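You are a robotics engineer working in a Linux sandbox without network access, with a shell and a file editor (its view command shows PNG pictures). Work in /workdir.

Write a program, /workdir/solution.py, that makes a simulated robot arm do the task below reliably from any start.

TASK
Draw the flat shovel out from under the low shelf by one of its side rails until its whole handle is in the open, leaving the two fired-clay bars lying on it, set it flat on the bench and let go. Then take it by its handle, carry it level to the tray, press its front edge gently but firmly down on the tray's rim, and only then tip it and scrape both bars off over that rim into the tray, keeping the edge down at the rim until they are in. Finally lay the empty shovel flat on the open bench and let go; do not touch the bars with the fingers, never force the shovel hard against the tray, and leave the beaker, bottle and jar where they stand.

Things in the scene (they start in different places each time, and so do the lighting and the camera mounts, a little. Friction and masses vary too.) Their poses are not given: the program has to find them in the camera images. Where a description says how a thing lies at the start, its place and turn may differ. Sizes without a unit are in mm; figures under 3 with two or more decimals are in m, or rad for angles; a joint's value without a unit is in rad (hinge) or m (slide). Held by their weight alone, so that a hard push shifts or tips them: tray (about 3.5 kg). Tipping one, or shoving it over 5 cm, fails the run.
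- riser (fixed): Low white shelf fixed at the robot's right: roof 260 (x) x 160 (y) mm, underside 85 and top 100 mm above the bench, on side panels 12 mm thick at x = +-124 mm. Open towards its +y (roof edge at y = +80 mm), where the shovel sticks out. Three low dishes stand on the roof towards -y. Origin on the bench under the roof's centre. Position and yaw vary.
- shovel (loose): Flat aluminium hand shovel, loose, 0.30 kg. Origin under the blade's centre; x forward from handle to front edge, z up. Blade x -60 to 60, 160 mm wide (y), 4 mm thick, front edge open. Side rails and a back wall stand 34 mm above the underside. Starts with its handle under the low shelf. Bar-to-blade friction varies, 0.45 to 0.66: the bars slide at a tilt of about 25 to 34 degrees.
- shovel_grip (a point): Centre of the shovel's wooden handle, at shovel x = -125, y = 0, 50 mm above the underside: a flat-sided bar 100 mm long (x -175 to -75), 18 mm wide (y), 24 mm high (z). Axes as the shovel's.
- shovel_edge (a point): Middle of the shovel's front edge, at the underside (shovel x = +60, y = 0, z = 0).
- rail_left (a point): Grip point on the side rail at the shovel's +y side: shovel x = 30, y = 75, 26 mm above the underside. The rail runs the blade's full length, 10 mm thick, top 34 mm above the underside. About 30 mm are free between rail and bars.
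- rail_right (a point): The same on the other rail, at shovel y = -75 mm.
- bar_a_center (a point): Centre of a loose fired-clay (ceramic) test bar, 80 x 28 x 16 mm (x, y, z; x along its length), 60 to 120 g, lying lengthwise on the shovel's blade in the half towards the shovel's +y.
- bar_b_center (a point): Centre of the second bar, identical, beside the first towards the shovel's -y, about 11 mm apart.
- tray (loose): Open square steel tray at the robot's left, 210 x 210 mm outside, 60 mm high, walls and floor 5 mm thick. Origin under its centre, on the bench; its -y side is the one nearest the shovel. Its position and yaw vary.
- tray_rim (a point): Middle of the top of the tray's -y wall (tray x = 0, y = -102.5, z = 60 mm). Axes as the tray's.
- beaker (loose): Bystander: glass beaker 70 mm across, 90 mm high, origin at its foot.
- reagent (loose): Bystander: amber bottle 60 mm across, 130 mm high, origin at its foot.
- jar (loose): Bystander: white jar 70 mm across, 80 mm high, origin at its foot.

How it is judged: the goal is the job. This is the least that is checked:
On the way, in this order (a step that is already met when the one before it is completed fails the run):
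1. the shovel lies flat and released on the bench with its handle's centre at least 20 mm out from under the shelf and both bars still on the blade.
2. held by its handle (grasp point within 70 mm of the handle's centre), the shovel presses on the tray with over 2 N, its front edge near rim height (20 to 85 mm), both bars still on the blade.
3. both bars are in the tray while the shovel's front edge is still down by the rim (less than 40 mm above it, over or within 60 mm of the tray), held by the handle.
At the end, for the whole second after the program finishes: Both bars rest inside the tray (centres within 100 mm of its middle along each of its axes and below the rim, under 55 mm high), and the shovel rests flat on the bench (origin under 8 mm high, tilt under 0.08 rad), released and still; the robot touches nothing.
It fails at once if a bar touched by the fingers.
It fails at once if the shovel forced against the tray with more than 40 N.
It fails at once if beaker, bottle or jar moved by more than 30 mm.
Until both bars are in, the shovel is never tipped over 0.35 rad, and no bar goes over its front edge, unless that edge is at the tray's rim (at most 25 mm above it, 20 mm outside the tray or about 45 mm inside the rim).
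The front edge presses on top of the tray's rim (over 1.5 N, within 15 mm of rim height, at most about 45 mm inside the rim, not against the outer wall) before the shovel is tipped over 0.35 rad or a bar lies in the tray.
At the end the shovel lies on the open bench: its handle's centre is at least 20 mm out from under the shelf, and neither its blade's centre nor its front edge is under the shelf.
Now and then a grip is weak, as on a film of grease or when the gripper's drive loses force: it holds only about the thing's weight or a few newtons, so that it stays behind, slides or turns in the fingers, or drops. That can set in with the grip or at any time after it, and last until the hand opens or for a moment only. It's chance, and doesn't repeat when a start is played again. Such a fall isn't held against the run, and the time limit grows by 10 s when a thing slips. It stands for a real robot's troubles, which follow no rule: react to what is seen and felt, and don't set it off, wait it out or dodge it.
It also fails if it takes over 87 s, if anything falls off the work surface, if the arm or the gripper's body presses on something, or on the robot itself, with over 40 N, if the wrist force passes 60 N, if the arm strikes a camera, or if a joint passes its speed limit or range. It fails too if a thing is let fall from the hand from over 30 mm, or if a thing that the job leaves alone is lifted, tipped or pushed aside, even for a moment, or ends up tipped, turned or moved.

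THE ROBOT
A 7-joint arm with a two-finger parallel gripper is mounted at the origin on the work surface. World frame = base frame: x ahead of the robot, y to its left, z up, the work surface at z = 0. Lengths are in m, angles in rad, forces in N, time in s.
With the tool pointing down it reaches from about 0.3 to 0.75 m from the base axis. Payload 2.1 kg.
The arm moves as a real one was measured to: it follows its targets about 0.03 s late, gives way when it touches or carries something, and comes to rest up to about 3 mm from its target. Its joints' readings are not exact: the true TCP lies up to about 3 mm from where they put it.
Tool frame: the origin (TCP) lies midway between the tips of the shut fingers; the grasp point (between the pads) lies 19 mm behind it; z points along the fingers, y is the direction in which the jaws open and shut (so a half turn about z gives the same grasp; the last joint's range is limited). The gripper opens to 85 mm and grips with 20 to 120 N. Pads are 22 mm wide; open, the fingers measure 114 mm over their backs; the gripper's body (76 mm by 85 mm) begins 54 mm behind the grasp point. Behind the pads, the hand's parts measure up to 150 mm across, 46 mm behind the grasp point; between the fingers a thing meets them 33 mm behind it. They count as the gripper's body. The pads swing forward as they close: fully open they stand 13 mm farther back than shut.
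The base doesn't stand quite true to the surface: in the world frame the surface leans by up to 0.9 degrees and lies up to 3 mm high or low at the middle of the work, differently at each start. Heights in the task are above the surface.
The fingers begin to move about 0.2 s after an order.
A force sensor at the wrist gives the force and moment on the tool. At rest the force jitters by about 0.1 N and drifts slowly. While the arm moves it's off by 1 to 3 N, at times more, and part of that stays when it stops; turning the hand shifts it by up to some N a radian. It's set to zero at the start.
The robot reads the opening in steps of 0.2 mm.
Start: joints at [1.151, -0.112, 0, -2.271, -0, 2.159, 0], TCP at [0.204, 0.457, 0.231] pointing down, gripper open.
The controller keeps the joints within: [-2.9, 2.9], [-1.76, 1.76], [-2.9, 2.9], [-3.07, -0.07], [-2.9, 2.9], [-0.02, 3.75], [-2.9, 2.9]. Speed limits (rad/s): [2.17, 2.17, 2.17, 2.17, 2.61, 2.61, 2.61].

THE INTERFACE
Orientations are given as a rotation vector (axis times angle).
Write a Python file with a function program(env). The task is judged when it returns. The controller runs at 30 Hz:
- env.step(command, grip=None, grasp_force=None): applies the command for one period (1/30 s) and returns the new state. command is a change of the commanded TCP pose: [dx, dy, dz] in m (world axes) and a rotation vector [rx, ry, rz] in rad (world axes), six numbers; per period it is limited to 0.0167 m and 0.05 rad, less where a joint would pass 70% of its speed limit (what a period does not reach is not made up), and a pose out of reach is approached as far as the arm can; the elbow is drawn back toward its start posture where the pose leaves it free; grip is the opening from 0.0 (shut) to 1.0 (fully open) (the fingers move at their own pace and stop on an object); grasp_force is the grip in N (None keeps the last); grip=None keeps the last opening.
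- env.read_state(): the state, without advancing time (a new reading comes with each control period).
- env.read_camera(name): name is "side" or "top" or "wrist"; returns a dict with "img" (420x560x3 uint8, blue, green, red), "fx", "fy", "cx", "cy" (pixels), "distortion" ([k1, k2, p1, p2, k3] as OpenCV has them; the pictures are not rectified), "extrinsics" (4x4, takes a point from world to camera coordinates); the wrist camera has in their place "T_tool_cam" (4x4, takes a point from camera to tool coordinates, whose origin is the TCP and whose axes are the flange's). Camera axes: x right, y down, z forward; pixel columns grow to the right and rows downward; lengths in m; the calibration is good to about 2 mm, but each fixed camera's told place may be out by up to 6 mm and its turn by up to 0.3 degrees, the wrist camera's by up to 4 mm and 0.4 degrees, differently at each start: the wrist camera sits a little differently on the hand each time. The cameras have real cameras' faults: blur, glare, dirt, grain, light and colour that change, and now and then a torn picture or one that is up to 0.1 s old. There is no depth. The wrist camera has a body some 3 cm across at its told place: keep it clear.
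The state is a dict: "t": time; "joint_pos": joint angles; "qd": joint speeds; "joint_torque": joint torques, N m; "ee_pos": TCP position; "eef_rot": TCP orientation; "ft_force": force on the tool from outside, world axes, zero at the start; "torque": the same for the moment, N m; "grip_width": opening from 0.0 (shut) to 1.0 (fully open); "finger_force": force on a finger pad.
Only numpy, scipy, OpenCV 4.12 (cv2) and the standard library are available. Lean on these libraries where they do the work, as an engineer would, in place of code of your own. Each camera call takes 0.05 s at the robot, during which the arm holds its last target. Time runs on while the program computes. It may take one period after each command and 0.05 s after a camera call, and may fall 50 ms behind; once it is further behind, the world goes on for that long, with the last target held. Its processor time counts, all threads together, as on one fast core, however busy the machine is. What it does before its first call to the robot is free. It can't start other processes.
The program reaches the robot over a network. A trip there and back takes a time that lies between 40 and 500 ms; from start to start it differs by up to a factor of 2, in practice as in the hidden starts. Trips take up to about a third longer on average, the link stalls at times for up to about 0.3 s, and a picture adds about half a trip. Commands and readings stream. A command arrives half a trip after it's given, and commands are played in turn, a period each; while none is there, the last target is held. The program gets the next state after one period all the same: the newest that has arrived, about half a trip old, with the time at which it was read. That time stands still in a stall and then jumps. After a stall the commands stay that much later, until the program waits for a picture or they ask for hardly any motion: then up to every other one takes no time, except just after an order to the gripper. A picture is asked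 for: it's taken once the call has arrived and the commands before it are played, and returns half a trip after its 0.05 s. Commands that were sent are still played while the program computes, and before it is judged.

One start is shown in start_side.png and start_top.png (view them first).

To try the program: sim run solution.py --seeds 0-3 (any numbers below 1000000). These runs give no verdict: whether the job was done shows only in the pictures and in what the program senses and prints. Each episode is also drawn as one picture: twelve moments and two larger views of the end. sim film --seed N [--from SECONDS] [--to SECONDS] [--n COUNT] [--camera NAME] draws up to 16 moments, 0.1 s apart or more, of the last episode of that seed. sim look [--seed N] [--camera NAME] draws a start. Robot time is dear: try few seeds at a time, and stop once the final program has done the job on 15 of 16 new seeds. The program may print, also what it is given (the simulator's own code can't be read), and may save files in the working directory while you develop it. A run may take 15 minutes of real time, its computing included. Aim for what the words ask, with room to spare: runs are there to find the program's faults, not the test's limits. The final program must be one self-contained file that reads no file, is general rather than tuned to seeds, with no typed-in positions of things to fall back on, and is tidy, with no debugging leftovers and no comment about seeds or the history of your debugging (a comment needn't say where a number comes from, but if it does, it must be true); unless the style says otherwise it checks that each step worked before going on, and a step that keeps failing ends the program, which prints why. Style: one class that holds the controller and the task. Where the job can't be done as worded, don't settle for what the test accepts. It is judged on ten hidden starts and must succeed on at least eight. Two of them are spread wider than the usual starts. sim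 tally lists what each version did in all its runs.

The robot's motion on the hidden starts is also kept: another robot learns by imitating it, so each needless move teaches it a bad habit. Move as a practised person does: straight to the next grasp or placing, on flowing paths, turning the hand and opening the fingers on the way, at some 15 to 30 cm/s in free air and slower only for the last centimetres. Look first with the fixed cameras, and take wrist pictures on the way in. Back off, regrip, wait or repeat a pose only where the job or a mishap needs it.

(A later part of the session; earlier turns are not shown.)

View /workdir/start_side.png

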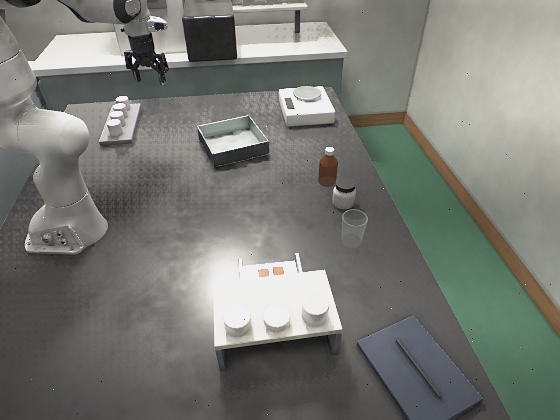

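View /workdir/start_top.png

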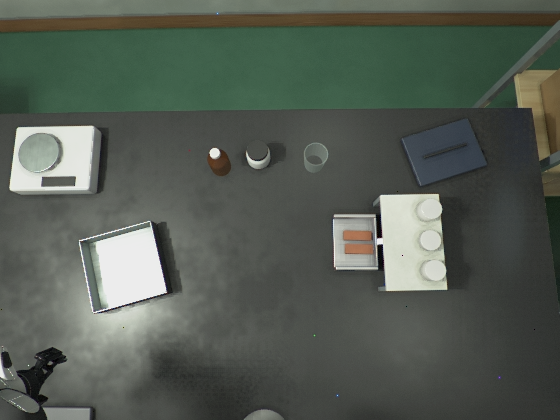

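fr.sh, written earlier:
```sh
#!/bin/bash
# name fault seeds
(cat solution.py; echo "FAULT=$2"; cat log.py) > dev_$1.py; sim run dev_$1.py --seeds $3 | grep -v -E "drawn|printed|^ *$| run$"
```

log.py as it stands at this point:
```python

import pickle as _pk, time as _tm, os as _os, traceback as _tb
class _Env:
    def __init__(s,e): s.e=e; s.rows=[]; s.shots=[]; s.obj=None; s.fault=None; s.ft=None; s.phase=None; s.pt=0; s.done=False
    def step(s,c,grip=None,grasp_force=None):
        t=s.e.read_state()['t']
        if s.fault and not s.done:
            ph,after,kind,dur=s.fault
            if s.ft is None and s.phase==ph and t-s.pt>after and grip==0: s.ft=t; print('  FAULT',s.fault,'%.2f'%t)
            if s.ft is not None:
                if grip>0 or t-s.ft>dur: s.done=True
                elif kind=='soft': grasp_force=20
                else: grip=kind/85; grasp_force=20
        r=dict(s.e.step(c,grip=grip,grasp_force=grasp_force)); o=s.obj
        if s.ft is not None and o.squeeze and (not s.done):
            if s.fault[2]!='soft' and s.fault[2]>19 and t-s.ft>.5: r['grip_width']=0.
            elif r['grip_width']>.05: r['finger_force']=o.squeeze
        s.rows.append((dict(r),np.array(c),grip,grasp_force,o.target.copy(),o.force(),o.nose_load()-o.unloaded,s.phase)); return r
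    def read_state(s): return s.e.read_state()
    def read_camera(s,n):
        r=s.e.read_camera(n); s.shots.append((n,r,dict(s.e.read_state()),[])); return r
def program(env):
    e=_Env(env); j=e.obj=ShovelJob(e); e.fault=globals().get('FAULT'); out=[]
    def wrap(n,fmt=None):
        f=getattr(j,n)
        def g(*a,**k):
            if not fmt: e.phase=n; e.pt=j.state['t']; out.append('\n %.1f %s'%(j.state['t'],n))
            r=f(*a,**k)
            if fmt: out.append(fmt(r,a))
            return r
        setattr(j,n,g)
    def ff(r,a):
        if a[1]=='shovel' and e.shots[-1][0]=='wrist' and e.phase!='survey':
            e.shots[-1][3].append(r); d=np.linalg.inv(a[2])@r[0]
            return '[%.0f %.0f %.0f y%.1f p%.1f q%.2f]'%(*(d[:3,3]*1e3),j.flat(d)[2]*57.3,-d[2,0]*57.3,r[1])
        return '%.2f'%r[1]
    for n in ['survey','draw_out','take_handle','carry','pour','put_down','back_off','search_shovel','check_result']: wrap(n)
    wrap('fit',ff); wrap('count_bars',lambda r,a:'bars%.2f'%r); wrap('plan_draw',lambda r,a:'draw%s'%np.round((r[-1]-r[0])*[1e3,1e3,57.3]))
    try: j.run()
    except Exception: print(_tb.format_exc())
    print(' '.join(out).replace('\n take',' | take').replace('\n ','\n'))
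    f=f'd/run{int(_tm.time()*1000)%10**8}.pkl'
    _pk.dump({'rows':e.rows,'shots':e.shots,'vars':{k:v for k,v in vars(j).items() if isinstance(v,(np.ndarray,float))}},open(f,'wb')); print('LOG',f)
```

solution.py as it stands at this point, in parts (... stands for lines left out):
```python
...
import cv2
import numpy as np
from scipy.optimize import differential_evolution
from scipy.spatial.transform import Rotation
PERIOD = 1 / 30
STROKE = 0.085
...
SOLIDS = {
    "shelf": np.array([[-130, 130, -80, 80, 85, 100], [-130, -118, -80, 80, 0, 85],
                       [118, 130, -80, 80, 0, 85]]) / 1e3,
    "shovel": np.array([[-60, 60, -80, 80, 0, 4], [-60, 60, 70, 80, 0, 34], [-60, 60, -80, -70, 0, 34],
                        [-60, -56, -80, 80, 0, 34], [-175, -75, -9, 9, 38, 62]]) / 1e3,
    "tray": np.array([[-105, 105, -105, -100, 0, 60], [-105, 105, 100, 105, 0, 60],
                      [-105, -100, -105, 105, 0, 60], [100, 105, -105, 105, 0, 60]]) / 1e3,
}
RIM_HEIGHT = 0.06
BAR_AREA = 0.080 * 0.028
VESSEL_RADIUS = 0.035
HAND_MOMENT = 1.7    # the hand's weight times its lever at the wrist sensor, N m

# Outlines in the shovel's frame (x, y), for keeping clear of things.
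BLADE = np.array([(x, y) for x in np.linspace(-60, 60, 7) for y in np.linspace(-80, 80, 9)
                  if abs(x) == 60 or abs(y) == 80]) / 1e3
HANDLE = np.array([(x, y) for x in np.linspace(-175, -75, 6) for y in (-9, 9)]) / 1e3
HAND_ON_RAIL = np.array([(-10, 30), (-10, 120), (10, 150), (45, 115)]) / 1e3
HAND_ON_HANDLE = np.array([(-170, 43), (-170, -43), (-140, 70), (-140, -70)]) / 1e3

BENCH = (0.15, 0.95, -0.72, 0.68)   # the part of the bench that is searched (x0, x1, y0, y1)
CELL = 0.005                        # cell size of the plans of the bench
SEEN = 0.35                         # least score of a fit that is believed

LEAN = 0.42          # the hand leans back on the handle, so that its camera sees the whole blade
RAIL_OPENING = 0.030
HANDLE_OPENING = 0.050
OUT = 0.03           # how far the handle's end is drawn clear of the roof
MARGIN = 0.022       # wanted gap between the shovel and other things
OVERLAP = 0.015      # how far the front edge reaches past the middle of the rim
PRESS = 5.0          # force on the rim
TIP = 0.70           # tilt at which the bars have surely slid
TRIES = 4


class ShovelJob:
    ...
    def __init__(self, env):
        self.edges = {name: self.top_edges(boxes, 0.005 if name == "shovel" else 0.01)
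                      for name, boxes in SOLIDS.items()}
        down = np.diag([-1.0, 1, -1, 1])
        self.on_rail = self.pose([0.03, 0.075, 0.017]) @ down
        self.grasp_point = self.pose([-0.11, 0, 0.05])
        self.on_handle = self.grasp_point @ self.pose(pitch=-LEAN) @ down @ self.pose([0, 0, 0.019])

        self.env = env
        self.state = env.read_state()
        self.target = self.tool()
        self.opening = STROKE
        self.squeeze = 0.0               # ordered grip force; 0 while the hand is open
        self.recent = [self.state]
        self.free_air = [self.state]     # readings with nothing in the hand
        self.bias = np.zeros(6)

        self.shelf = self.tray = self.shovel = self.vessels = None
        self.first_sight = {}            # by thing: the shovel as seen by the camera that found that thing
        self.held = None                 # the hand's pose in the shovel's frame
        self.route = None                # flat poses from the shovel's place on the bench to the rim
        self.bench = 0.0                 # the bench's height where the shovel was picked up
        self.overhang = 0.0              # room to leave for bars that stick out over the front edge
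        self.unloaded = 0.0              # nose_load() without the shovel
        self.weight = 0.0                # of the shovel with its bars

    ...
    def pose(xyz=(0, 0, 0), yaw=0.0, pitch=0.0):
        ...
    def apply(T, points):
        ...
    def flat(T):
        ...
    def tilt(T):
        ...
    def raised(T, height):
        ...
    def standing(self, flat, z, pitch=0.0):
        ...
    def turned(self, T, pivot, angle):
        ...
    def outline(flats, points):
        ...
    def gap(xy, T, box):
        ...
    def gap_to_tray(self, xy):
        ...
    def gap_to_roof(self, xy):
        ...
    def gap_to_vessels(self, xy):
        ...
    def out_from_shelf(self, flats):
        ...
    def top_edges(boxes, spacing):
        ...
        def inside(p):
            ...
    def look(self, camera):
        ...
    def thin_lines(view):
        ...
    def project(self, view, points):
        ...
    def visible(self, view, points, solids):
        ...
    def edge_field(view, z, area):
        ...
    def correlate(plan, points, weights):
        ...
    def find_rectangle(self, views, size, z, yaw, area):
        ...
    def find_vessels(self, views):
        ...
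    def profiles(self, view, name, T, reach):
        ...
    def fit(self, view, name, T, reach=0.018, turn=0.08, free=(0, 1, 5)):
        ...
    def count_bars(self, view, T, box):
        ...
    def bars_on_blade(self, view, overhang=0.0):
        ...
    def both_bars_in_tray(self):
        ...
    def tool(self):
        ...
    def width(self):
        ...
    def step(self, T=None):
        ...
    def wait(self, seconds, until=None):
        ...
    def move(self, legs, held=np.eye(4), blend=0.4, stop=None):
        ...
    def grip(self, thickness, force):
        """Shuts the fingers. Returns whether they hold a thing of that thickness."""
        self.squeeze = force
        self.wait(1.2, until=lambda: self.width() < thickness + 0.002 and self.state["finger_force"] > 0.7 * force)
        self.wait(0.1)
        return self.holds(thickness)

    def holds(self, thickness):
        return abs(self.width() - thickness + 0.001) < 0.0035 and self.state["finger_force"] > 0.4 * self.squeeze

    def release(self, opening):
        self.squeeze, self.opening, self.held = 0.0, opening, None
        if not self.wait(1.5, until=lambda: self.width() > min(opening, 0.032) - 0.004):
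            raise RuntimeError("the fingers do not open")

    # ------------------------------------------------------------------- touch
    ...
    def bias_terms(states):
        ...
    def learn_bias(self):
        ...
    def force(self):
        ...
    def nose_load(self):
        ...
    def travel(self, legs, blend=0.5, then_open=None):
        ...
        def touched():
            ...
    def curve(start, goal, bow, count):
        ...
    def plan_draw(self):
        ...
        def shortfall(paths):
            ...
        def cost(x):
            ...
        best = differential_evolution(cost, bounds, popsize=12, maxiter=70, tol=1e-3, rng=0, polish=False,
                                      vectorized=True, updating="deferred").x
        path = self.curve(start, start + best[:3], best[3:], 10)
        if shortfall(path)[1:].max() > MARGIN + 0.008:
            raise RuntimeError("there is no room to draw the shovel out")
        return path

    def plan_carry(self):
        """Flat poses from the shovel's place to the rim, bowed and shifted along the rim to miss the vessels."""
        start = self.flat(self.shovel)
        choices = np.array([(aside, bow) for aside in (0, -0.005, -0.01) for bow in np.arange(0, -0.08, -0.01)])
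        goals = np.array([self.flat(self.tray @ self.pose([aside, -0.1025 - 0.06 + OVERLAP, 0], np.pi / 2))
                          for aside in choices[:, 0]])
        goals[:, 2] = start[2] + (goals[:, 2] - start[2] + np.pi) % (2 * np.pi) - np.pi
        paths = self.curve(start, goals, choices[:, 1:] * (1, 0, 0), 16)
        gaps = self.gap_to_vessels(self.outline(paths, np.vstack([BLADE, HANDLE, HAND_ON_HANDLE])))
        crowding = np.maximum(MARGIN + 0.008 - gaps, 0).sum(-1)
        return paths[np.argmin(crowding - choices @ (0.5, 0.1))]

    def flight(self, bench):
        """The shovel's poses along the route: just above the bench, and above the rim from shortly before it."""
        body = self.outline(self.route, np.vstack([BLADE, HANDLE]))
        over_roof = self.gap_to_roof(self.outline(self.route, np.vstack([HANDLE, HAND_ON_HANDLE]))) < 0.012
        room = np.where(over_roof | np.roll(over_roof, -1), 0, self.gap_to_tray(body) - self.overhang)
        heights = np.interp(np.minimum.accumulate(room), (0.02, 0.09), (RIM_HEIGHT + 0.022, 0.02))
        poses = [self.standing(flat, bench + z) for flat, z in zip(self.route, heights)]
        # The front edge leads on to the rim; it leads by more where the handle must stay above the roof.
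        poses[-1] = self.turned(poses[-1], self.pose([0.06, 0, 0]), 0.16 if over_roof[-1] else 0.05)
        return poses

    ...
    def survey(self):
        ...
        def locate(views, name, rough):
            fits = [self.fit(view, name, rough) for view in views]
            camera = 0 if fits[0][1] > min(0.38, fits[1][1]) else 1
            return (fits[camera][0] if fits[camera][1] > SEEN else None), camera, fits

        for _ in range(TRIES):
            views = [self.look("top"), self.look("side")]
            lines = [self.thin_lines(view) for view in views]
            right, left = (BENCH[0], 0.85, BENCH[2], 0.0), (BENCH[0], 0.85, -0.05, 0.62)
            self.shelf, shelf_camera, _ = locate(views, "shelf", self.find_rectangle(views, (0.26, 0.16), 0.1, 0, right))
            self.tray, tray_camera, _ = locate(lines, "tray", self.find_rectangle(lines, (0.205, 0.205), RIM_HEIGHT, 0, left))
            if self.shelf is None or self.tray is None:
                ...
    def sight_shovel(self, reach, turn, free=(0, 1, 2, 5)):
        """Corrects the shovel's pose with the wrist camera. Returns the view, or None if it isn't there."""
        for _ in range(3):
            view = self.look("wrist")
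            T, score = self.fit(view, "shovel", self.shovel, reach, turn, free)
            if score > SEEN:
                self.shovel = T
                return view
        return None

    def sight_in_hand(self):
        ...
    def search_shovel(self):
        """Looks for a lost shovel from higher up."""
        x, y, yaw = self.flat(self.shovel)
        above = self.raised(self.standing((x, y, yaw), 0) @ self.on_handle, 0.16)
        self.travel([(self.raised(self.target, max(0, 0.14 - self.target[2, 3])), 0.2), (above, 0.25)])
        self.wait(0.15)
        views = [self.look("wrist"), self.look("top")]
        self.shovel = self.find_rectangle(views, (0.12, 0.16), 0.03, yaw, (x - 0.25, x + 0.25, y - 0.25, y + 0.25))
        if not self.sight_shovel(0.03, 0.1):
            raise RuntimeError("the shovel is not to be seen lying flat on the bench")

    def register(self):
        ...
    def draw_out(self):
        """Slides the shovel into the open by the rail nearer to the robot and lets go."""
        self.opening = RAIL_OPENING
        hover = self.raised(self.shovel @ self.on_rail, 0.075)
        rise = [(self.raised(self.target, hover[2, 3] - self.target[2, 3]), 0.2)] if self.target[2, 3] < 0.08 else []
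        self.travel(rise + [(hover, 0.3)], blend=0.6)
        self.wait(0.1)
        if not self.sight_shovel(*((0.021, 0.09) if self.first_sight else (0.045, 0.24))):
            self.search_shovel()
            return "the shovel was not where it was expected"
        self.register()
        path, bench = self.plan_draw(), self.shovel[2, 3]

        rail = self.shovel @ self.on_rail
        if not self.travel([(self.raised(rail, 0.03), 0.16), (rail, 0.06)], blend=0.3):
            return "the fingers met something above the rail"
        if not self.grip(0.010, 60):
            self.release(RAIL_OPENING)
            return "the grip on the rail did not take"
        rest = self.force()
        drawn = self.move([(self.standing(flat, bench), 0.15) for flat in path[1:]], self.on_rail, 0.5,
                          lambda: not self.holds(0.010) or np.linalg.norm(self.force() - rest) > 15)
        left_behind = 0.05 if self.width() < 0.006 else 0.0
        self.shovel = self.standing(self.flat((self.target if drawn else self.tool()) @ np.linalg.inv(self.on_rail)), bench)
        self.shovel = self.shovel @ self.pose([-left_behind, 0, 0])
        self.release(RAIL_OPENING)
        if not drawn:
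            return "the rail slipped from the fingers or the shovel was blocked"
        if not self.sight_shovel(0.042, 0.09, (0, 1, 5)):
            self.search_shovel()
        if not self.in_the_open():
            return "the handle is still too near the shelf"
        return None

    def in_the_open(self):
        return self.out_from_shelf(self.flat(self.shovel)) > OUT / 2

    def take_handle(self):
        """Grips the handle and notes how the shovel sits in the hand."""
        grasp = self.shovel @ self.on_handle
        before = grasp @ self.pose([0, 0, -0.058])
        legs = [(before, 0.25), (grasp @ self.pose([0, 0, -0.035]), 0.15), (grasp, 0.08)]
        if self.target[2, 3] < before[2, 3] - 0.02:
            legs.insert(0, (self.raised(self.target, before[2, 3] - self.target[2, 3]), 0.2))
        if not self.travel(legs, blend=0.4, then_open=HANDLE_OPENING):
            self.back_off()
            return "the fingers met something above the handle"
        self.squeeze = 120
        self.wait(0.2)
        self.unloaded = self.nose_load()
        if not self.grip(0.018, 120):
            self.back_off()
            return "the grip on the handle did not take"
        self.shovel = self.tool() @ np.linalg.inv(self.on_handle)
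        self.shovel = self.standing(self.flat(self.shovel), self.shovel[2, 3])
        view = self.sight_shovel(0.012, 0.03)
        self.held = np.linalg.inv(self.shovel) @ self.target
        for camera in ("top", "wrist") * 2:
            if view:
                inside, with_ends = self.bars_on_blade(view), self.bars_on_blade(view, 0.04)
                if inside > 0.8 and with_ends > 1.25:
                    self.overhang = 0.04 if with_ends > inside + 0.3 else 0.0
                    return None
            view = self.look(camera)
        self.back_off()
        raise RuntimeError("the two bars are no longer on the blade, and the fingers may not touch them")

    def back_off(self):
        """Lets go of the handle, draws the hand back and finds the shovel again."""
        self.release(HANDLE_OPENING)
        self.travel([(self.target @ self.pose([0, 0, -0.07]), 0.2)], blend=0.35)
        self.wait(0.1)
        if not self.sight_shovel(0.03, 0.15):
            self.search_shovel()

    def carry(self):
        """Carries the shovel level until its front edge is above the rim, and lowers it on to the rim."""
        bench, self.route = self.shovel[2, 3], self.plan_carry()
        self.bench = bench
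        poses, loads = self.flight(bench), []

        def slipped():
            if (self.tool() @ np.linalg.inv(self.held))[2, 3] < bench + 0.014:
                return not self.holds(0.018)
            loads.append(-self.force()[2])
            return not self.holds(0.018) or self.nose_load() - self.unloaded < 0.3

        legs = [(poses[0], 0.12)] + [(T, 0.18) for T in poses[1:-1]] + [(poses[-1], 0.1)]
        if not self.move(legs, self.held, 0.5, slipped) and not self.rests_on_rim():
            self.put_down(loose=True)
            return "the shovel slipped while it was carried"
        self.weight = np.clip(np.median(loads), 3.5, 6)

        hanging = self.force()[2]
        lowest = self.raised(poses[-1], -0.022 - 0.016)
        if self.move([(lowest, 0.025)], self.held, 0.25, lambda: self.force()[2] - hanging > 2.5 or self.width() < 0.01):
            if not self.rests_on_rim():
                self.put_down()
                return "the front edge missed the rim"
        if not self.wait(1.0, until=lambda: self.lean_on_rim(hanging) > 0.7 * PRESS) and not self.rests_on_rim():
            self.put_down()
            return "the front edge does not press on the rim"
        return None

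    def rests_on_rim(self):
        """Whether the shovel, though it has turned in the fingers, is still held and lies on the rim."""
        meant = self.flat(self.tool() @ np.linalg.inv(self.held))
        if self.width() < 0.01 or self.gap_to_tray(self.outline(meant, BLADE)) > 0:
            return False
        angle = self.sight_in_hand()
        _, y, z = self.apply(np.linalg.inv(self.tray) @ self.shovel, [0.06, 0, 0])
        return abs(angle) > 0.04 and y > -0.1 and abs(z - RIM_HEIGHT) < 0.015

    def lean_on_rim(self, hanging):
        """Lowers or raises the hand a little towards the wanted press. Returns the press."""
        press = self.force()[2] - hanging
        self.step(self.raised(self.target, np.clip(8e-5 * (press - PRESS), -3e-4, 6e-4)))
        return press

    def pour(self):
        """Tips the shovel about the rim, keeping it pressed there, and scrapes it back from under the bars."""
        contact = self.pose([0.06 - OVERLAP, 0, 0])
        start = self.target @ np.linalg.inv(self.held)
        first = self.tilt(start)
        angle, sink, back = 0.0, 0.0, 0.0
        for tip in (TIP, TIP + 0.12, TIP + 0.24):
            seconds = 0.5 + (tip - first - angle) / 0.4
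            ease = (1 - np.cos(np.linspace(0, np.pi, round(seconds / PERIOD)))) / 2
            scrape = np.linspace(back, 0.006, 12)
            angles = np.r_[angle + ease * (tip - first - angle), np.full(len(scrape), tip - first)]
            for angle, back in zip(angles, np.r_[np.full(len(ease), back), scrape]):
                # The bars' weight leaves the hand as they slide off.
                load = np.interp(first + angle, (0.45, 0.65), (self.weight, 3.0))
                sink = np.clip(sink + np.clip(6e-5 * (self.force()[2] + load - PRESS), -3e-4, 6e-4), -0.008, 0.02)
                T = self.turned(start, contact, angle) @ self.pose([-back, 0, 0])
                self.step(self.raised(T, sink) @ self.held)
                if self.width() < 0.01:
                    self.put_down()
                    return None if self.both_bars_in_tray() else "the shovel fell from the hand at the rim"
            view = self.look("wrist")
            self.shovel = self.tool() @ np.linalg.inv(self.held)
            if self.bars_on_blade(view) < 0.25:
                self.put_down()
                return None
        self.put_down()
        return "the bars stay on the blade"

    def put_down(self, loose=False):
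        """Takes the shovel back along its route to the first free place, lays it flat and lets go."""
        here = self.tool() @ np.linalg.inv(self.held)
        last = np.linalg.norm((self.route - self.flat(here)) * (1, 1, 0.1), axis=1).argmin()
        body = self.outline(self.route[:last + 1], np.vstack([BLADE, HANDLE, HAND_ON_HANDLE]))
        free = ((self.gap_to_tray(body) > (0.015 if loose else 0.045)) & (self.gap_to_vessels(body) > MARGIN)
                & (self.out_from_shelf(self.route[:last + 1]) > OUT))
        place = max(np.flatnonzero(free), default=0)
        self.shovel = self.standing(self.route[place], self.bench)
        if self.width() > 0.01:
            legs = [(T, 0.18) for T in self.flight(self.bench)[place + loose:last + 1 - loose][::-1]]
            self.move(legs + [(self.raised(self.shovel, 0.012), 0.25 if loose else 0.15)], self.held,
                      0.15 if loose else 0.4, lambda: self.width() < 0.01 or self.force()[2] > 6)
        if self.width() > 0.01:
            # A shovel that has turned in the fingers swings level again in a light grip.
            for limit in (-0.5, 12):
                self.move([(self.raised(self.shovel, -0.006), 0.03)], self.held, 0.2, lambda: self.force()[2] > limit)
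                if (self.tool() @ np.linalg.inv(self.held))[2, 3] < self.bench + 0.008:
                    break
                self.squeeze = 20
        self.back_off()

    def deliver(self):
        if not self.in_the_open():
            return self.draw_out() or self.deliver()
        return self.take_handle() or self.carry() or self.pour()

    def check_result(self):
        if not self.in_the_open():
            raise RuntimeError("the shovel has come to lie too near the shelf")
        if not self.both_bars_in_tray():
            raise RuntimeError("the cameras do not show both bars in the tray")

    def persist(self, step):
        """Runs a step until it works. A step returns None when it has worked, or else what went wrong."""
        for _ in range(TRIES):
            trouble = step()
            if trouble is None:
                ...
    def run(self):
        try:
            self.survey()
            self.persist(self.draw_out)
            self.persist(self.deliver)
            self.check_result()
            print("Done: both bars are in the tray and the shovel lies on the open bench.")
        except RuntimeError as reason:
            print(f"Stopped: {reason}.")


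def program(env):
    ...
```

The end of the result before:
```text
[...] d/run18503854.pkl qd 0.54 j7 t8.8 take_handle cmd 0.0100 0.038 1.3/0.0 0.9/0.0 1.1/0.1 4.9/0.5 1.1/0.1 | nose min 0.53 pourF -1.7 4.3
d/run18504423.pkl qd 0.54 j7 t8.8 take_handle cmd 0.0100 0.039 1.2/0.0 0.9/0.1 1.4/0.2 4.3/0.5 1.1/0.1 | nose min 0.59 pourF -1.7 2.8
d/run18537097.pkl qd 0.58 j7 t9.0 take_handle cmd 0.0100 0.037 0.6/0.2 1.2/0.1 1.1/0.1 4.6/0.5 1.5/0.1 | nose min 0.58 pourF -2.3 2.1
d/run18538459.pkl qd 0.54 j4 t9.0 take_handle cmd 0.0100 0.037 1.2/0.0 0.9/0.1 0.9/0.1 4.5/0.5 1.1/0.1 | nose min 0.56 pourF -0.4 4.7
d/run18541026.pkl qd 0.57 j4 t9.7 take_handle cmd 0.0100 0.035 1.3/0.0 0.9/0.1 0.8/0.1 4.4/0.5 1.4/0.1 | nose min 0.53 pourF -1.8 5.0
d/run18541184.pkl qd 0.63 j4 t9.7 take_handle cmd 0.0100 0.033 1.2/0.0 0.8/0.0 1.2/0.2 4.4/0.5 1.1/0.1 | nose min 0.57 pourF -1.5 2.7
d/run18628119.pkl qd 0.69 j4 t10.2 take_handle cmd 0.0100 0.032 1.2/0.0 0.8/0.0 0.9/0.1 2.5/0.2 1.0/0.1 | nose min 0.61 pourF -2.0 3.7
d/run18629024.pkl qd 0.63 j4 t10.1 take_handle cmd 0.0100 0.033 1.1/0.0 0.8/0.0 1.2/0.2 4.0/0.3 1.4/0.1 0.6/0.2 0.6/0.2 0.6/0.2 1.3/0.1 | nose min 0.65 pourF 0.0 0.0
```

```bash
cd /workdir; python3 - <<'E'
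s=open('solution.py').read()
def R(a,b):
    global s
    assert s.count(a)==1,a
    s=s.replace(a,b)
R("legs = [(before, 0.25),","legs = [(before, 0.2),")
R('''            T, score = self.fit(view, "shovel", self.shovel, reach, turn, free)
            if score > SEEN:
''','''            if not self.squeeze and np.linalg.norm((self.tool() - self.target)[:3, 3]) > 0.004:
                self.target = self.tool()    # the controller has cut a command short
            T, score = self.fit(view, "shovel", self.shovel, reach, turn, free)
            if score > (SEEN if np.linalg.norm((T - self.shovel)[:3, 3]) < 0.014 else CLEARLY_SEEN):
''')
R("SEEN = 0.35                         # least score of a fit that is believed\n","SEEN = 0.35                         # least score of a fit that is believed\nCLEARLY_SEEN = 0.48                 # the same, for a fit far from where it was expected\n")
R('''            self.search_shovel()
            return "the shovel was not where it was expected"
''','''            self.search_shovel()
            self.travel([(self.raised(self.shovel @ self.on_rail, 0.075), 0.2)])
            self.sight_shovel(0.012, 0.06)
''')
R('''        if not self.sight_shovel(0.03, 0.1):
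''','''        if not self.sight_shovel(0.03, 0.09):
''')
R('''        self.shovel = self.find_rectangle(views, (0.12, 0.16), 0.03, yaw, (x - 0.25, x + 0.25, y - 0.25, y + 0.25))
''','''        around = (x - 0.25, x + 0.25, y - 0.25, y + 0.25)
        self.shovel = self.find_rectangle(views, (0.12, 0.16), 0.03, yaw, around)
''')
R('''                    self.overhang = 0.04 if with_ends > inside + 0.3 else 0.0
                    return None''','''                    if with_ends > inside + 0.4:
                        self.butt_bars()
                    return None''')
R("self.gap_to_tray(body) - self.overhang)","self.gap_to_tray(body))")
R("        self.overhang = 0.0              # room to leave for bars that stick out over the front edge\n","")
R('''    def back_off(self):''','''    def butt_bars(self):
        """Slides the shovel up to the tray's wall and back, which pushes overhanging bars on to the blade."""
        route = self.plan_carry(100)
        near = route[max(0, np.argmax(self.gap_to_tray(self.outline(route, BLADE)) < 0.012) - 1)]
        rest = self.force()
        self.move([(self.standing(near, self.shovel[2, 3]), 0.06)], self.held,
                  stop=lambda: np.linalg.norm(self.force() - rest) > 8)
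        self.move([(self.shovel, 0.1)], self.held)

    def back_off(self):''')
R("def plan_carry(self):","def plan_carry(self, count=16):")
R("choices[:, 1:] * (1, 0, 0), 16)","choices[:, 1:] * (1, 0, 0), count)")
R("- gaps, 0).sum(-1)","- gaps, 0).mean(-1)")
R("np.argmin(crowding - choices @ (0.5, 0.1))","np.argmin(crowding - choices @ (0.03, 0.006))")
R('''    def check_result(self):
        if not self.in_the_open():
            raise RuntimeError("the shovel has come to lie too near the shelf")
        if not self.both_bars_in_tray():
            raise RuntimeError("the cameras do not show both bars in the tray")
''','''    def finish(self):
        """Checks the bars, and draws the shovel out again if a slip has left it too near the shelf."""
        if not self.both_bars_in_tray():
            raise RuntimeError("the cameras do not show both bars in the tray")
        if not self.in_the_open():
            self.persist(self.draw_out)
''')
R("self.check_result()","self.finish()")
R('''        bench, self.route = self.shovel[2, 3], self.plan_carry()
        self.bench = bench
        poses, loads = self.flight(bench), []
''','''        self.bench, self.route = self.shovel[2, 3], self.plan_carry()
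        poses, loads = self.flight(), []
''')
R("[2, 3] < bench + 0.014","[2, 3] < self.bench + 0.014")
R("def flight(self, bench):","def flight(self):")
R("self.standing(flat, bench + z)","self.standing(flat, self.bench + z)")
R("self.flight(self.bench)","self.flight()")
R("self.weight = np.clip(np.median(loads), 3.5, 6)","self.weight = np.clip(np.median(loads or [0]), 4.1, 5.3)")
R("(RIM_HEIGHT + 0.022, 0.02)","(RIM_HEIGHT + HEADROOM, 0.02)")
R("-0.022 - 0.016)","-HEADROOM - 0.016)")
R("OVERLAP = 0.015 ","HEADROOM = 0.022     # height above the rim at which the shovel comes in\nOVERLAP = 0.015 ")
R("(self.weight, 3.0)","(self.weight, SHOVEL_WEIGHT)")
R("VESSEL_RADIUS = 0.035\n","VESSEL_RADIUS = 0.035\nSHOVEL_WEIGHT = 2.9\n")
R('''    def holds(self, thickness):
''','''    def holds(self, thickness):
        """Whether the fingers press on a thing of that thickness; the pads give about a millimetre."""
''')
R('''    def release(self, opening):''','''    def dropped(self):
        """Whether the handle has left the fingers."""
        return self.width() < 0.01

    def release(self, opening):''')
s=s.replace("or self.width() < 0.01","or self.dropped()").replace("if self.width() < 0.01","if self.dropped()").replace("lambda: self.width() < 0.01","lambda: self.dropped()").replace("if self.width() > 0.01:","if not self.dropped():")
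R('''        if not self.wait(1.0, until=lambda: self.lean_on_rim(hanging) > 0.7 * PRESS) and not self.rests_on_rim():
''','''        if not any(self.lean_on_rim(hanging) > 0.7 * PRESS for _ in range(30)) and not self.rests_on_rim():
''')
R("np.clip(8e-5 * (press - PRESS), -3e-4, 6e-4)","np.clip(6e-5 * (press - PRESS), -3e-4, 6e-4)")
R('''        self.shovel = self.standing(self.flat((self.target if drawn else self.tool()) @ np.linalg.inv(self.on_rail)), bench)
        self.shovel = self.shovel @ self.pose([-left_behind, 0, 0])
''','''        reached = (self.target if drawn else self.tool()) @ np.linalg.inv(self.on_rail)
        self.shovel = self.standing(self.flat(reached), bench) @ self.pose([-left_behind, 0, 0])
''')
R('''            self.shelf, shelf_camera, _ = locate(views, "shelf", self.find_rectangle(views, (0.26, 0.16), 0.1, 0, right))
            self.tray, tray_camera, _ = locate(lines, "tray", self.find_rectangle(lines, (0.205, 0.205), RIM_HEIGHT, 0, left))
''','''            rough = self.find_rectangle(views, (0.26, 0.16), 0.1, 0, right)
            self.shelf, shelf_camera, _ = locate(views, "shelf", rough)
            rough = self.find_rectangle(lines, (0.205, 0.205), RIM_HEIGHT, 0, left)
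            self.tray, tray_camera, _ = locate(lines, "tray", rough)
''')
R('''    def deliver(self):
''','''    def deliver(self):
        """Takes the shovel by its handle, empties it into the tray and lays it down."""
''')
R('''    def in_the_open(self):
''','''    def in_the_open(self):
        """Whether the whole shovel, handle included, lies clear of the roof."""
''')
R('''"""Takes the shovel back along its route to the first free place, lays it flat and lets go."""''','''"""Takes the shovel back along its route to the first free place, lays it flat and lets go.

        A loose shovel, hanging nose down, is lowered at once and as near as possible, before the bars slide off.
        """''')
R("crowding = np.maximum","crowding = np.maximum")
open('solution.py','w').write(s)
E
sed -i "s/'check_result'/'finish','butt_bars'/" log.py; awk 'length>120' solution.py
./fr.sh b "('carry',1.7,17.9,99)" 25 > o2 & ./fr.sh d "('put_down',0.2,25,99)" 19 > o4 & ./fr.sh n None 2,8,11,18 > o1; wait; cat o2 o4 o1; sim tally | tail -4
```

```text
        uv = self.project(view, points)[self.visible(view, points, [(SOLIDS["shovel"], self.shovel)])].round().astype(int)
seed 25: ran (30.85 s, 0.44 s of it while the program computed)
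  peaks (forces smoothed over 0.04 s; joint_speed as a share of its limit): {'wrist_N': 7.15, 'joint_speed': 0.52}
      FAULT ('carry', 1.7, 17.9, 99) 13.29
    16.2 s: the shovel slipped while it was carried
    Done: both bars are in the tray and the shovel lies on the open bench.
    0.0 survey 0.91 0.90 0.53 0.58 0.74 0.86 0.74 0.86 
    0.3 draw_out [-3 -1 3 y0.0 p-0.0 q0.86] draw[  1. 145.   0.] [1 2 0 y0.2 p-0.0 q0.88] 
    8.2 take_handle [-1 2 0 y-0.4 p-0.0 q0.72] bars2.22 bars2.27 
    11.6 carry 
    13.7 put_down 
    14.9 back_off [-2 1 -3 y1.0 p-0.0 q0.77] 
    16.2 take_handle [-0 2 0 y-0.5 p-0.0 q0.67] bars1.24 bars2.00 
    18.0 butt_bars 
    19.9 carry 
    22.6 pour bars0.00 
    25.3 put_down 
    28.0 back_off [1 1 0 y0.7 p-0.0 q0.83] 
    29.4 finish bars2.13
    LOG d/run18996145.pkl
seed 19: ran (25.06 s, 1.02 s of it while the program computed)
  peaks (forces smoothed over 0.04 s; joint_speed as a share of its limit): {'wrist_N': 6.05, 'joint_speed': 0.47}
      FAULT ('put_down', 0.2, 25, 99) 16.73
    Done: both bars are in the tray and the shovel lies on the open bench.
    0.0 survey 0.94 0.75 0.67 0.59 0.68 0.84 0.68 0.84 
    0.4 draw_out [-9 4 -1 y-0.8 p-0.0 q0.86] draw[ 42. 110.  26.] [4 -0 0 y-0.7 p-0.0 q0.73] 
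    7.7 take_handle [-5 1 1 y-0.1 p-0.0 q0.63] bars2.23 bars2.25 
    10.7 carry 
    13.6 pour bars0.00 
    16.5 put_down 
    17.3 back_off [-9 31 1 y0.3 p-0.0 q0.46] [-9 31 0 y-0.1 p-0.0 q0.49] 
    18.7 finish bars2.13 
    18.8 draw_out [-0 23 -0 y-0.1 p-0.0 q0.89] draw[50. 22.  1.] [6 1 0 y-1.3 p-0.0 q0.77]
    LOG d/run18989797.pkl
seed 2: ran (23.23 s, 0.5 s of it while the program computed)
  peaks (forces smoothed over 0.04 s; joint_speed as a share of its limit): {'wrist_N': 10.59, 'joint_speed': 0.51}
    Done: both bars are in the tray and the shovel lies on the open bench.
    0.0 survey 0.92 0.84 0.51 0.62 0.71 0.75 0.71 0.75 
    0.4 draw_out [-8 5 -3 y-0.6 p-0.0 q0.82] draw[ 34. 131.   0.] [-1 -2 0 y-0.4 p-0.0 q0.76] 
    8.1 take_handle [1 -1 -0 y0.3 p-0.0 q0.83] bars2.00 bars2.00 
    11.3 carry 
    14.6 pour bars0.16 
    17.4 put_down 
    20.0 back_off [-1 -1 1 y-0.4 p-0.0 q0.85] 
    21.6 finish bars2.24
    LOG d/run18987658.pkl
seed 8: ran (26.37 s, 0.44 s of it while the program computed)
  peaks (forces smoothed over 0.04 s; joint_speed as a share of its limit): {'wrist_N': 7.76, 'joint_speed': 0.51}
    6.0 s: the rail slipped from the fingers or the shovel was blocked
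    Done: both bars are in the tray and the shovel lies on the open bench.
    0.0 survey 0.94 0.80 0.67 0.67 0.74 0.85 0.74 0.85 
    0.3 draw_out [-0 1 1 y0.1 p-0.0 q0.72] draw[-18. 139.   0.] 
    6.0 draw_out [-0 1 -0 y-0.3 p-0.0 q0.71] draw[-17. 139.   0.] [1 0 0 y-0.1 p-0.0 q0.69] 
    10.9 take_handle [-0 0 -0 y-0.3 p-0.0 q0.64] bars2.19 bars2.19 
    14.3 carry 
    17.8 pour bars0.01 
    20.8 put_down 
    23.4 back_off [-0 -1 -1 y-0.3 p-0.0 q0.71] 
    24.8 finish bars2.17
    LOG d/run18994068.pkl
seed 11: ran (27.91 s, 1.17 s of it while the program computed)
  peaks (forces smoothed over 0.04 s; joint_speed as a share of its limit): {'wrist_N': 7.28, 'joint_speed': 0.45}
    6.7 s: the rail slipped from the fingers or the shovel was blocked
    Done: both bars are in the tray and the shovel lies on the open bench.
    0.0 survey 0.30 0.65 0.64 0.54 0.14 0.80 0.14 0.80 
    0.3 draw_out [-7 -0 -2 y-1.1 p-0.0 q0.85] draw[ 22. 110. -18.] 
    6.7 draw_out [1 -2 0 y-0.4 p-0.0 q0.87] draw[ 24. 108. -18.] [0 -2 0 y-0.1 p-0.0 q0.73] 
    11.8 take_handle [0 -2 -4 y0.3 p-0.0 q0.67] bars2.27 bars2.28 
    15.1 carry 
    18.5 pour bars0.02 
    21.5 put_down 
    24.9 back_off [0 -2 -1 y-0.4 p-0.0 q0.78] 
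    26.4 finish bars2.07
    LOG d/run18995875.pkl
seed 18: ran (26.9 s, 0.77 s of it while the program computed)
  peaks (forces smoothed over 0.04 s; joint_speed as a share of its limit): {'wrist_N': 13.18, 'joint_speed': 0.49}
    13.3 s: the shovel slipped while it was carried
    Done: both bars are in the tray and the shovel lies on the open bench.
    0.0 survey 0.91 0.90 0.50 0.57 0.59 0.82 0.59 0.82 
    0.3 draw_out [-7 -1 5 y-0.1 p-0.0 q0.72] draw[ -3. 130.  21.] [-0 -3 0 y-0.6 p-0.0 q0.73] 
    8.0 take_handle [-1 -1 -1 y-0.0 p-0.0 q0.73] bars2.28 bars2.29 
    11.1 carry 
    11.1 put_down 
    11.9 back_off [6 -2 -0 y-0.5 p-0.0 q0.76] 
    13.3 take_handle [0 -1 1 y0.2 p-0.0 q0.76] bars2.29 bars2.30 
    15.4 carry 
    18.6 pour bars0.00 
    21.4 put_down 
    24.1 back_off [0 -0 -1 y-0.3 p-0.0 q0.74] 
    25.4 finish bars2.51
    LOG d/run19000821.pkl
version 18, dev_n.py: 4 runs, on seeds 2,8,11,18; peak wrist force 13 N, highest fall 14 mm, largest shift of a thing to be left alone 0 mm
version 19, dev_d.py: 1 runs, on seeds 19; peak wrist force 6 N, highest fall 11 mm, largest shift of a thing to be left alone 0 mm
version 20, dev_b.py: 1 runs, on seeds 25; peak wrist force 7 N, highest fall 10 mm, largest shift of a thing to be left alone 0 mm
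The program as it stands hasn't run.
```

```bash
cd /workdir; python3 - <<'E'
import pickle,numpy as np
np.set_printoptions(precision=1,suppress=True)
for f,a,b in [('run18994068',5.1,6.1),('run18995875',5.8,6.8),('run19000821',10.2,12)]:
    print(f)
    for x in pickle.load(open(f'd/{f}.pkl','rb'))['rows']:
        s=x[0]
        if a<s['t']<b: print('%.2f w%.1f ff%.1f'%(s['t'],s['grip_width']*85,s['finger_force']),x[2],x[3],x[5],'%.2f'%x[6],s['ee_pos']*1e3)
E
```

```text
run18994068
5.12 w30.0 ff0.0 0.0 60 [ 0.  -0.1  0.2] -0.16 [ 406.1 -118.    17.9]
5.14 w27.5 ff0.0 0.0 60 [0.  0.  0.1] -0.16 [ 406.1 -118.    17.9]
5.18 w21.6 ff0.0 0.0 60 [0.1 0.  0.1] -0.16 [ 406.1 -117.9   17.8]
5.22 w15.6 ff0.0 0.0 60 [0.2 0.1 0.1] -0.16 [ 406.  -118.    17.8]
5.26 w10.6 ff0.0 0.0 60 [0.2 0.1 0.1] -0.15 [ 406.1 -118.    17.8]
5.28 w8.5 ff61.0 0.0 60 [ 0.8 -0.1  0.4] -0.12 [ 406.4 -118.1   18.2]
5.33 w8.5 ff60.9 0.0 60 [ 1.2 -0.2  0. ] -0.10 [ 406.4 -118.1   18.3]
5.36 w8.5 ff61.1 0.0 60 [ 1.4 -0.3 -0.7] -0.12 [ 406.  -118.1   18.1]
5.39 w8.5 ff61.5 0.0 60 [ 1.3 -0.5 -1.3] -0.14 [ 406.  -118.1   18. ]
5.42 w8.5 ff61.5 0.0 60 [ 0.6 -0.2 -1.3] -0.19 [ 405.9 -118.1   18. ]
5.46 w8.5 ff61.5 0.0 60 [ 0.  -0.1 -0.7] -0.23 [ 405.9 -118.1   18. ]
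5.49 w8.5 ff61.5 0.0 60 [-0.2  0.   0.4] -0.22 [ 405.9 -118.1   18. ]
5.53 w8.8 ff48.0 0.0 60 [-0.2  0.2  1.2] -0.21 [ 406.  -118.1   18. ]
5.55 w9.5 ff19.8 0.0 60 [ 0.1 -0.1  0.5] -0.21 [ 405.9 -118.    18. ]
5.59 w9.7 ff8.7 0.3529411764705882 None [ 0.3 -0.1 -0.1] -0.20 [ 405.9 -118.    18. ]
5.62 w9.7 ff7.5 0.3529411764705882 None [ 0.4 -0.2 -0.5] -0.17 [ 405.9 -117.8   18. ]
5.66 w9.9 ff7.2 0.3529411764705882 None [ 0.4 -0.4 -0.8] -0.15 [ 406.  -117.6   18. ]
5.68 w9.9 ff7.1 0.3529411764705882 None [ 0.1 -0.6 -0.3] -0.12 [ 406.  -117.2   17.9]
5.72 w9.9 ff7.1 0.3529411764705882 None [-0.1 -0.8 -0. ] -0.11 [ 406.1 -116.7   17.9]
5.76 w9.9 ff7.1 0.3529411764705882 None [-0.2 -0.8  0.1] -0.09 [ 406.1 -116.2   17.8]
5.79 w9.9 ff7.1 0.3529411764705882 None [-0.4 -0.8  0.1] -0.10 [ 406.  -116.    17.7]
5.83 w9.9 ff7.0 0.3529411764705882 None [-0.3 -0.6  0. ] -0.09 [ 406.  -116.    17.7]
5.86 w10.2 ff0.2 0.3529411764705882 None [-0.2 -0.4 -0. ] -0.11 [ 406.  -116.1   17.7]
5.89 w14.5 ff0.0 0.3529411764705882 None [-0.1 -0.4 -0.1] -0.15 [ 406.  -116.1   17.7]
5.91 w17.0 ff0.0 0.3529411764705882 None [ 0.  -0.3 -0.1] -0.17 [ 406.  -116.1   17.7]
5.96 w24.2 ff0.0 0.3529411764705882 None [ 0.  -0.2 -0.1] -0.20 [ 406.1 -116.2   17.8]
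5.99 w28.9 ff0.0 0.3529411764705882 None [ 0.  -0.3 -0. ] -0.20 [ 406.1 -116.2   17.9]
6.03 w30.0 ff0.0 0.3529411764705882 None [ 0.  -0.3  0. ] -0.20 [ 406.1 -116.2   17.9]
6.05 w30.0 ff0.0 0.3529411764705882 None [-0.  -0.4 -0. ] -0.21 [ 406.1 -116.2   17.9]
6.08 w30.0 ff0.0 0.3529411764705882 None [ 0.1 -0.5  0. ] -0.22 [ 406.1 -116.2   17.9]
run18995875
5.81 w30.0 ff0.0 0.0 60 [ 0.1 -0.2 -0.1] -0.17 [ 532.6 -128.5   14.7]
5.85 w29.4 ff0.0 0.0 60 [ 0.1 -0.3 -0.1] -0.17 [ 532.5 -128.4   14.7]
5.88 w25.3 ff0.0 0.0 60 [ 0.1 -0.2 -0.1] -0.15 [ 532.5 -128.4   14.6]
5.92 w20.4 ff0.0 0.0 60 [ 0.2 -0.2 -0.1] -0.15 [ 532.5 -128.4   14.6]
5.94 w16.8 ff0.0 0.0 60 [ 0.2 -0.2 -0.2] -0.15 [ 532.5 -128.4   14.5]
5.97 w11.8 ff0.5 0.0 60 [ 0.3 -0.2 -0.2] -0.14 [ 532.5 -128.3   14.6]
6.02 w8.5 ff60.7 0.0 60 [-0.4  0.3 -0.3] -0.16 [ 532.7 -128.3   15. ]
6.03 w8.5 ff60.7 0.0 60 [-0.3  0.3 -0.6] -0.14 [ 532.8 -128.4   15.2]
6.08 w8.5 ff60.7 0.0 60 [-0.3  0.3 -0.9] -0.13 [ 532.7 -128.4   15.1]
6.11 w8.5 ff60.8 0.0 60 [-0.3  0.3 -1.3] -0.12 [ 532.6 -128.4   15. ]
6.14 w8.5 ff60.8 0.0 60 [ 0.3 -0.1 -1.6] -0.09 [ 532.5 -128.4   14.9]
6.17 w8.5 ff60.8 0.0 60 [ 0.2 -0.  -1.7] -0.11 [ 532.5 -128.4   14.8]
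6.22 w8.5 ff60.8 0.0 60 [ 0.2  0.1 -1.7] -0.09 [ 532.5 -128.4   14.8]
6.24 w8.5 ff60.9 0.0 60 [ 0.   0.1 -1.5] -0.10 [ 532.5 -128.4   14.7]
6.28 w9.5 ff20.0 0.0 60 [ 0.   0.1 -1.4] -0.10 [ 532.5 -128.4   14.7]
6.31 w9.7 ff10.9 0.3529411764705882 None [ 0.   0.  -1.4] -0.10 [ 532.5 -128.3   14.7]
6.35 w9.7 ff8.8 0.3529411764705882 None [-0.1 -0.1 -1. ] -0.10 [ 532.6 -128.1   14.7]
6.38 w9.7 ff8.4 0.3529411764705882 None [-0.1 -0.3 -0.8] -0.10 [ 532.7 -127.6   14.7]
6.41 w9.7 ff8.3 0.3529411764705882 None [-0.2 -0.6 -0.6] -0.09 [ 532.9 -127.1   14.7]
6.44 w9.7 ff8.3 0.3529411764705882 None [-0.3 -0.6 -0.2] -0.07 [ 533.1 -126.4   14.7]
6.48 w9.7 ff8.2 0.3529411764705882 None [-0.3 -0.6 -0.2] -0.05 [ 533.3 -125.7   14.7]
6.50 w9.7 ff8.2 0.3529411764705882 None [-0.3 -0.3 -0.1] -0.02 [ 533.3 -125.5   14.7]
6.55 w9.7 ff8.2 0.3529411764705882 None [-0.3 -0.1 -0.1] -0.01 [ 533.3 -125.4   14.7]
6.58 w10.2 ff0.4 0.3529411764705882 None [-0.3  0.2 -0. ] -0.03 [ 533.3 -125.5   14.7]
6.60 w12.1 ff0.0 0.3529411764705882 None [-0.3  0.4 -0.1] -0.05 [ 533.3 -125.5   14.7]
6.65 w19.4 ff0.0 0.3529411764705882 None [-0.3  0.5 -0. ] -0.08 [ 533.2 -125.8   14.6]
6.67 w23.0 ff0.0 0.3529411764705882 None [-0.2  0.5  0. ] -0.10 [ 533.1 -126.    14.6]
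6.70 w26.7 ff0.0 0.3529411764705882 None [-0.2  0.4 -0.1] -0.09 [ 533.1 -126.1   14.6]
6.74 w29.8 ff0.0 0.3529411764705882 None [-0.2  0.4 -0.1] -0.09 [ 533.1 -126.2   14.6]
6.78 w30.0 ff0.0 0.3529411764705882 None [-0.2  0.4 -0.1] -0.09 [ 533.1 -126.1   14.6]
run19000821
10.22 w50.1 ff0.0 0.0 120 [-0.1  0.6 -0.5] -0.06 [ 604.7 -101.    36.8]
10.25 w50.1 ff0.0 0.0 120 [-0.2  0.6 -0.6] -0.06 [ 604.8 -101.    36.9]
10.27 w50.1 ff0.0 0.0 120 [-0.2  0.5 -0.5] -0.06 [ 604.9 -101.1   37. ]
10.32 w50.1 ff0.0 0.0 120 [-0.2  0.4 -0.4] -0.08 [ 605.  -101.5   37.4]
10.35 w50.1 ff0.0 0.0 120 [-0.3  0.4 -0.1] -0.06 [ 604.9 -101.8   37.4]
10.38 w50.1 ff0.0 0.0 120 [-0.2  0.3  0.1] 0.00 [ 604.9 -102.    37.5]
10.41 w50.1 ff0.0 0.0 120 [-0.2  0.2  0. ] 0.00 [ 604.8 -102.1   37.5]
10.46 w50.1 ff0.0 0.0 120 [-0.3  0.2  0. ] 0.01 [ 604.8 -102.1   37.6]
10.48 w50.1 ff0.0 0.0 120 [-0.2  0.1 -0.1] 0.01 [ 604.8 -102.    37.6]
10.52 w47.6 ff0.0 0.0 120 [-0.2  0.2 -0.2] 0.01 [ 604.8 -101.8   37.7]
10.56 w41.7 ff0.0 0.0 120 [-0.2  0.3 -0.1] 0.03 [ 604.8 -101.6   37.7]
10.59 w36.9 ff0.0 0.0 120 [-0.1  0.6 -0.1] 0.05 [ 604.8 -101.5   37.8]
10.62 w31.9 ff0.0 0.0 120 [-0.1  0.7 -0.1] 0.05 [ 604.9 -101.4   37.8]
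10.65 w28.1 ff0.0 0.0 120 [-0.2  0.7 -0.2] 0.05 [ 604.9 -101.4   37.8]
10.69 w21.8 ff0.7 0.0 120 [-0.1  0.8 -0.3] 0.05 [ 604.9 -101.5   37.9]
10.72 w18.2 ff3.9 0.0 120 [-0.6  0.6 -0. ] 0.04 [ 604.8 -101.6   37.9]
10.76 w16.3 ff116.8 0.0 120 [-0.5  0.6  0.1] 0.03 [ 605.  -101.7   38.2]
10.79 w16.3 ff116.7 0.0 120 [-0.4  0.5 -0.1] 0.09 [ 605.2 -101.8   38.2]
10.82 w16.3 ff117.1 0.0 120 [-0.3  0.5 -0.5] 0.11 [ 605.2 -101.8   38.2]
10.86 w16.3 ff117.1 0.0 120 [ 0.2  0.4 -0.5] 0.14 [ 605.2 -101.8   38.2]
11.11 w17.7 ff19.1 0.0 120 [ 0.2  0.2 -0.9] 0.15 [ 605.  -101.6   38. ]
11.15 w17.7 ff18.9 0.0 120 [ 0.3  0.3 -0.8] 0.10 [ 605.  -101.6   38.1]
11.18 w17.7 ff18.9 0.0 120 [ 0.3  0.3 -0.6] 0.07 [ 605.  -101.6   38.1]
11.21 w17.7 ff18.8 0.0 120 [ 0.2  0.5 -1. ] 0.05 [ 605.  -101.6   38.1]
11.25 w17.7 ff18.8 0.0 120 [ 0.2  0.5 -1. ] 0.04 [ 605.  -101.6   38.1]
11.28 w17.7 ff18.6 0.0 120 [ 0.2  0.5 -1.2] 0.06 [ 605.1 -101.6   38.3]
11.32 w17.7 ff18.0 0.0 120 [ 0.1  0.5 -1.7] 0.06 [ 605.5 -101.7   39.7]
11.35 w17.7 ff16.4 0.0 120 [-0.   0.5 -2.3] 0.07 [ 605.8 -101.8   42.1]
11.38 w17.7 ff14.2 0.0 120 [-0.3  0.4 -2.8] 0.06 [ 606.  -101.9   45.4]
11.42 w17.7 ff12.3 0.0 120 [-0.6  0.4 -2.6] 0.06 [ 606.1 -101.9   48.7]
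11.45 w17.7 ff11.0 0.0 120 [-0.8  0.4 -1.9] 0.06 [ 606.1 -101.9   51.3]
11.48 w17.7 ff10.5 0.0 120 [-0.7  0.3 -0.6] 0.06 [ 606.  -101.9   52.6]
11.51 w17.5 ff14.2 0.0 20 [-0.5  0.4  0.5] 0.07 [ 605.8 -102.    52.6]
11.54 w17.5 ff17.4 0.0 20 [-0.1  0.3  1.4] 0.05 [ 605.5 -101.9   51.9]
11.56 w17.5 ff18.0 0.0 20 [0.2 0.3 2.1] 0.04 [ 605.4 -101.8   51.4]
11.61 w17.5 ff20.0 0.0 20 [0.5 0.4 2.5] 0.03 [ 605.5 -102.1   49.6]
11.64 w17.5 ff19.4 0.0 20 [0.4 0.  4.6] -0.15 [ 605.5 -102.3   49.5]
11.67 w17.5 ff19.6 0.0 20 [0.2 0.3 5.6] -0.36 [ 605.5 -102.    49.6]
11.71 w17.5 ff19.5 0.0 20 [-0.4  0.1  7.1] -0.47 [ 605.5 -102.    49.6]
11.75 w17.5 ff19.7 0.0 20 [-0.6 -0.2  8.2] -0.58 [ 605.5 -102.    49.5]
11.77 w17.5 ff19.9 0.0 20 [-0.7 -0.1  7.9] -0.52 [ 605.4 -102.1   49.4]
11.80 w17.5 ff20.1 0.0 20 [-0.6 -0.7  8.7] -0.42 [ 605.4 -102.2   49.3]
11.84 w17.5 ff20.0 0.0 20 [-0.3 -1.   9.3] -0.47 [ 605.5 -102.3   49. ]
11.88 w17.5 ff20.3 0.0 20 [-0.4 -1.4 10.4] -0.53 [ 605.5 -102.7   48.5]
11.91 w17.5 ff20.3 0.0 20 [-0.5 -1.8 11.3] -0.57 [ 605.6 -103.    48. ]
11.94 w17.5 ff20.4 0.5882352941176471 None [-0.5 -2.2 12.1] -0.59 [ 605.7 -103.4   47.2]
11.97 w17.5 ff20.4 0.5882352941176471 None [-0.4 -2.6 12.3] -0.56 [ 605.7 -103.6   46.1]
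```

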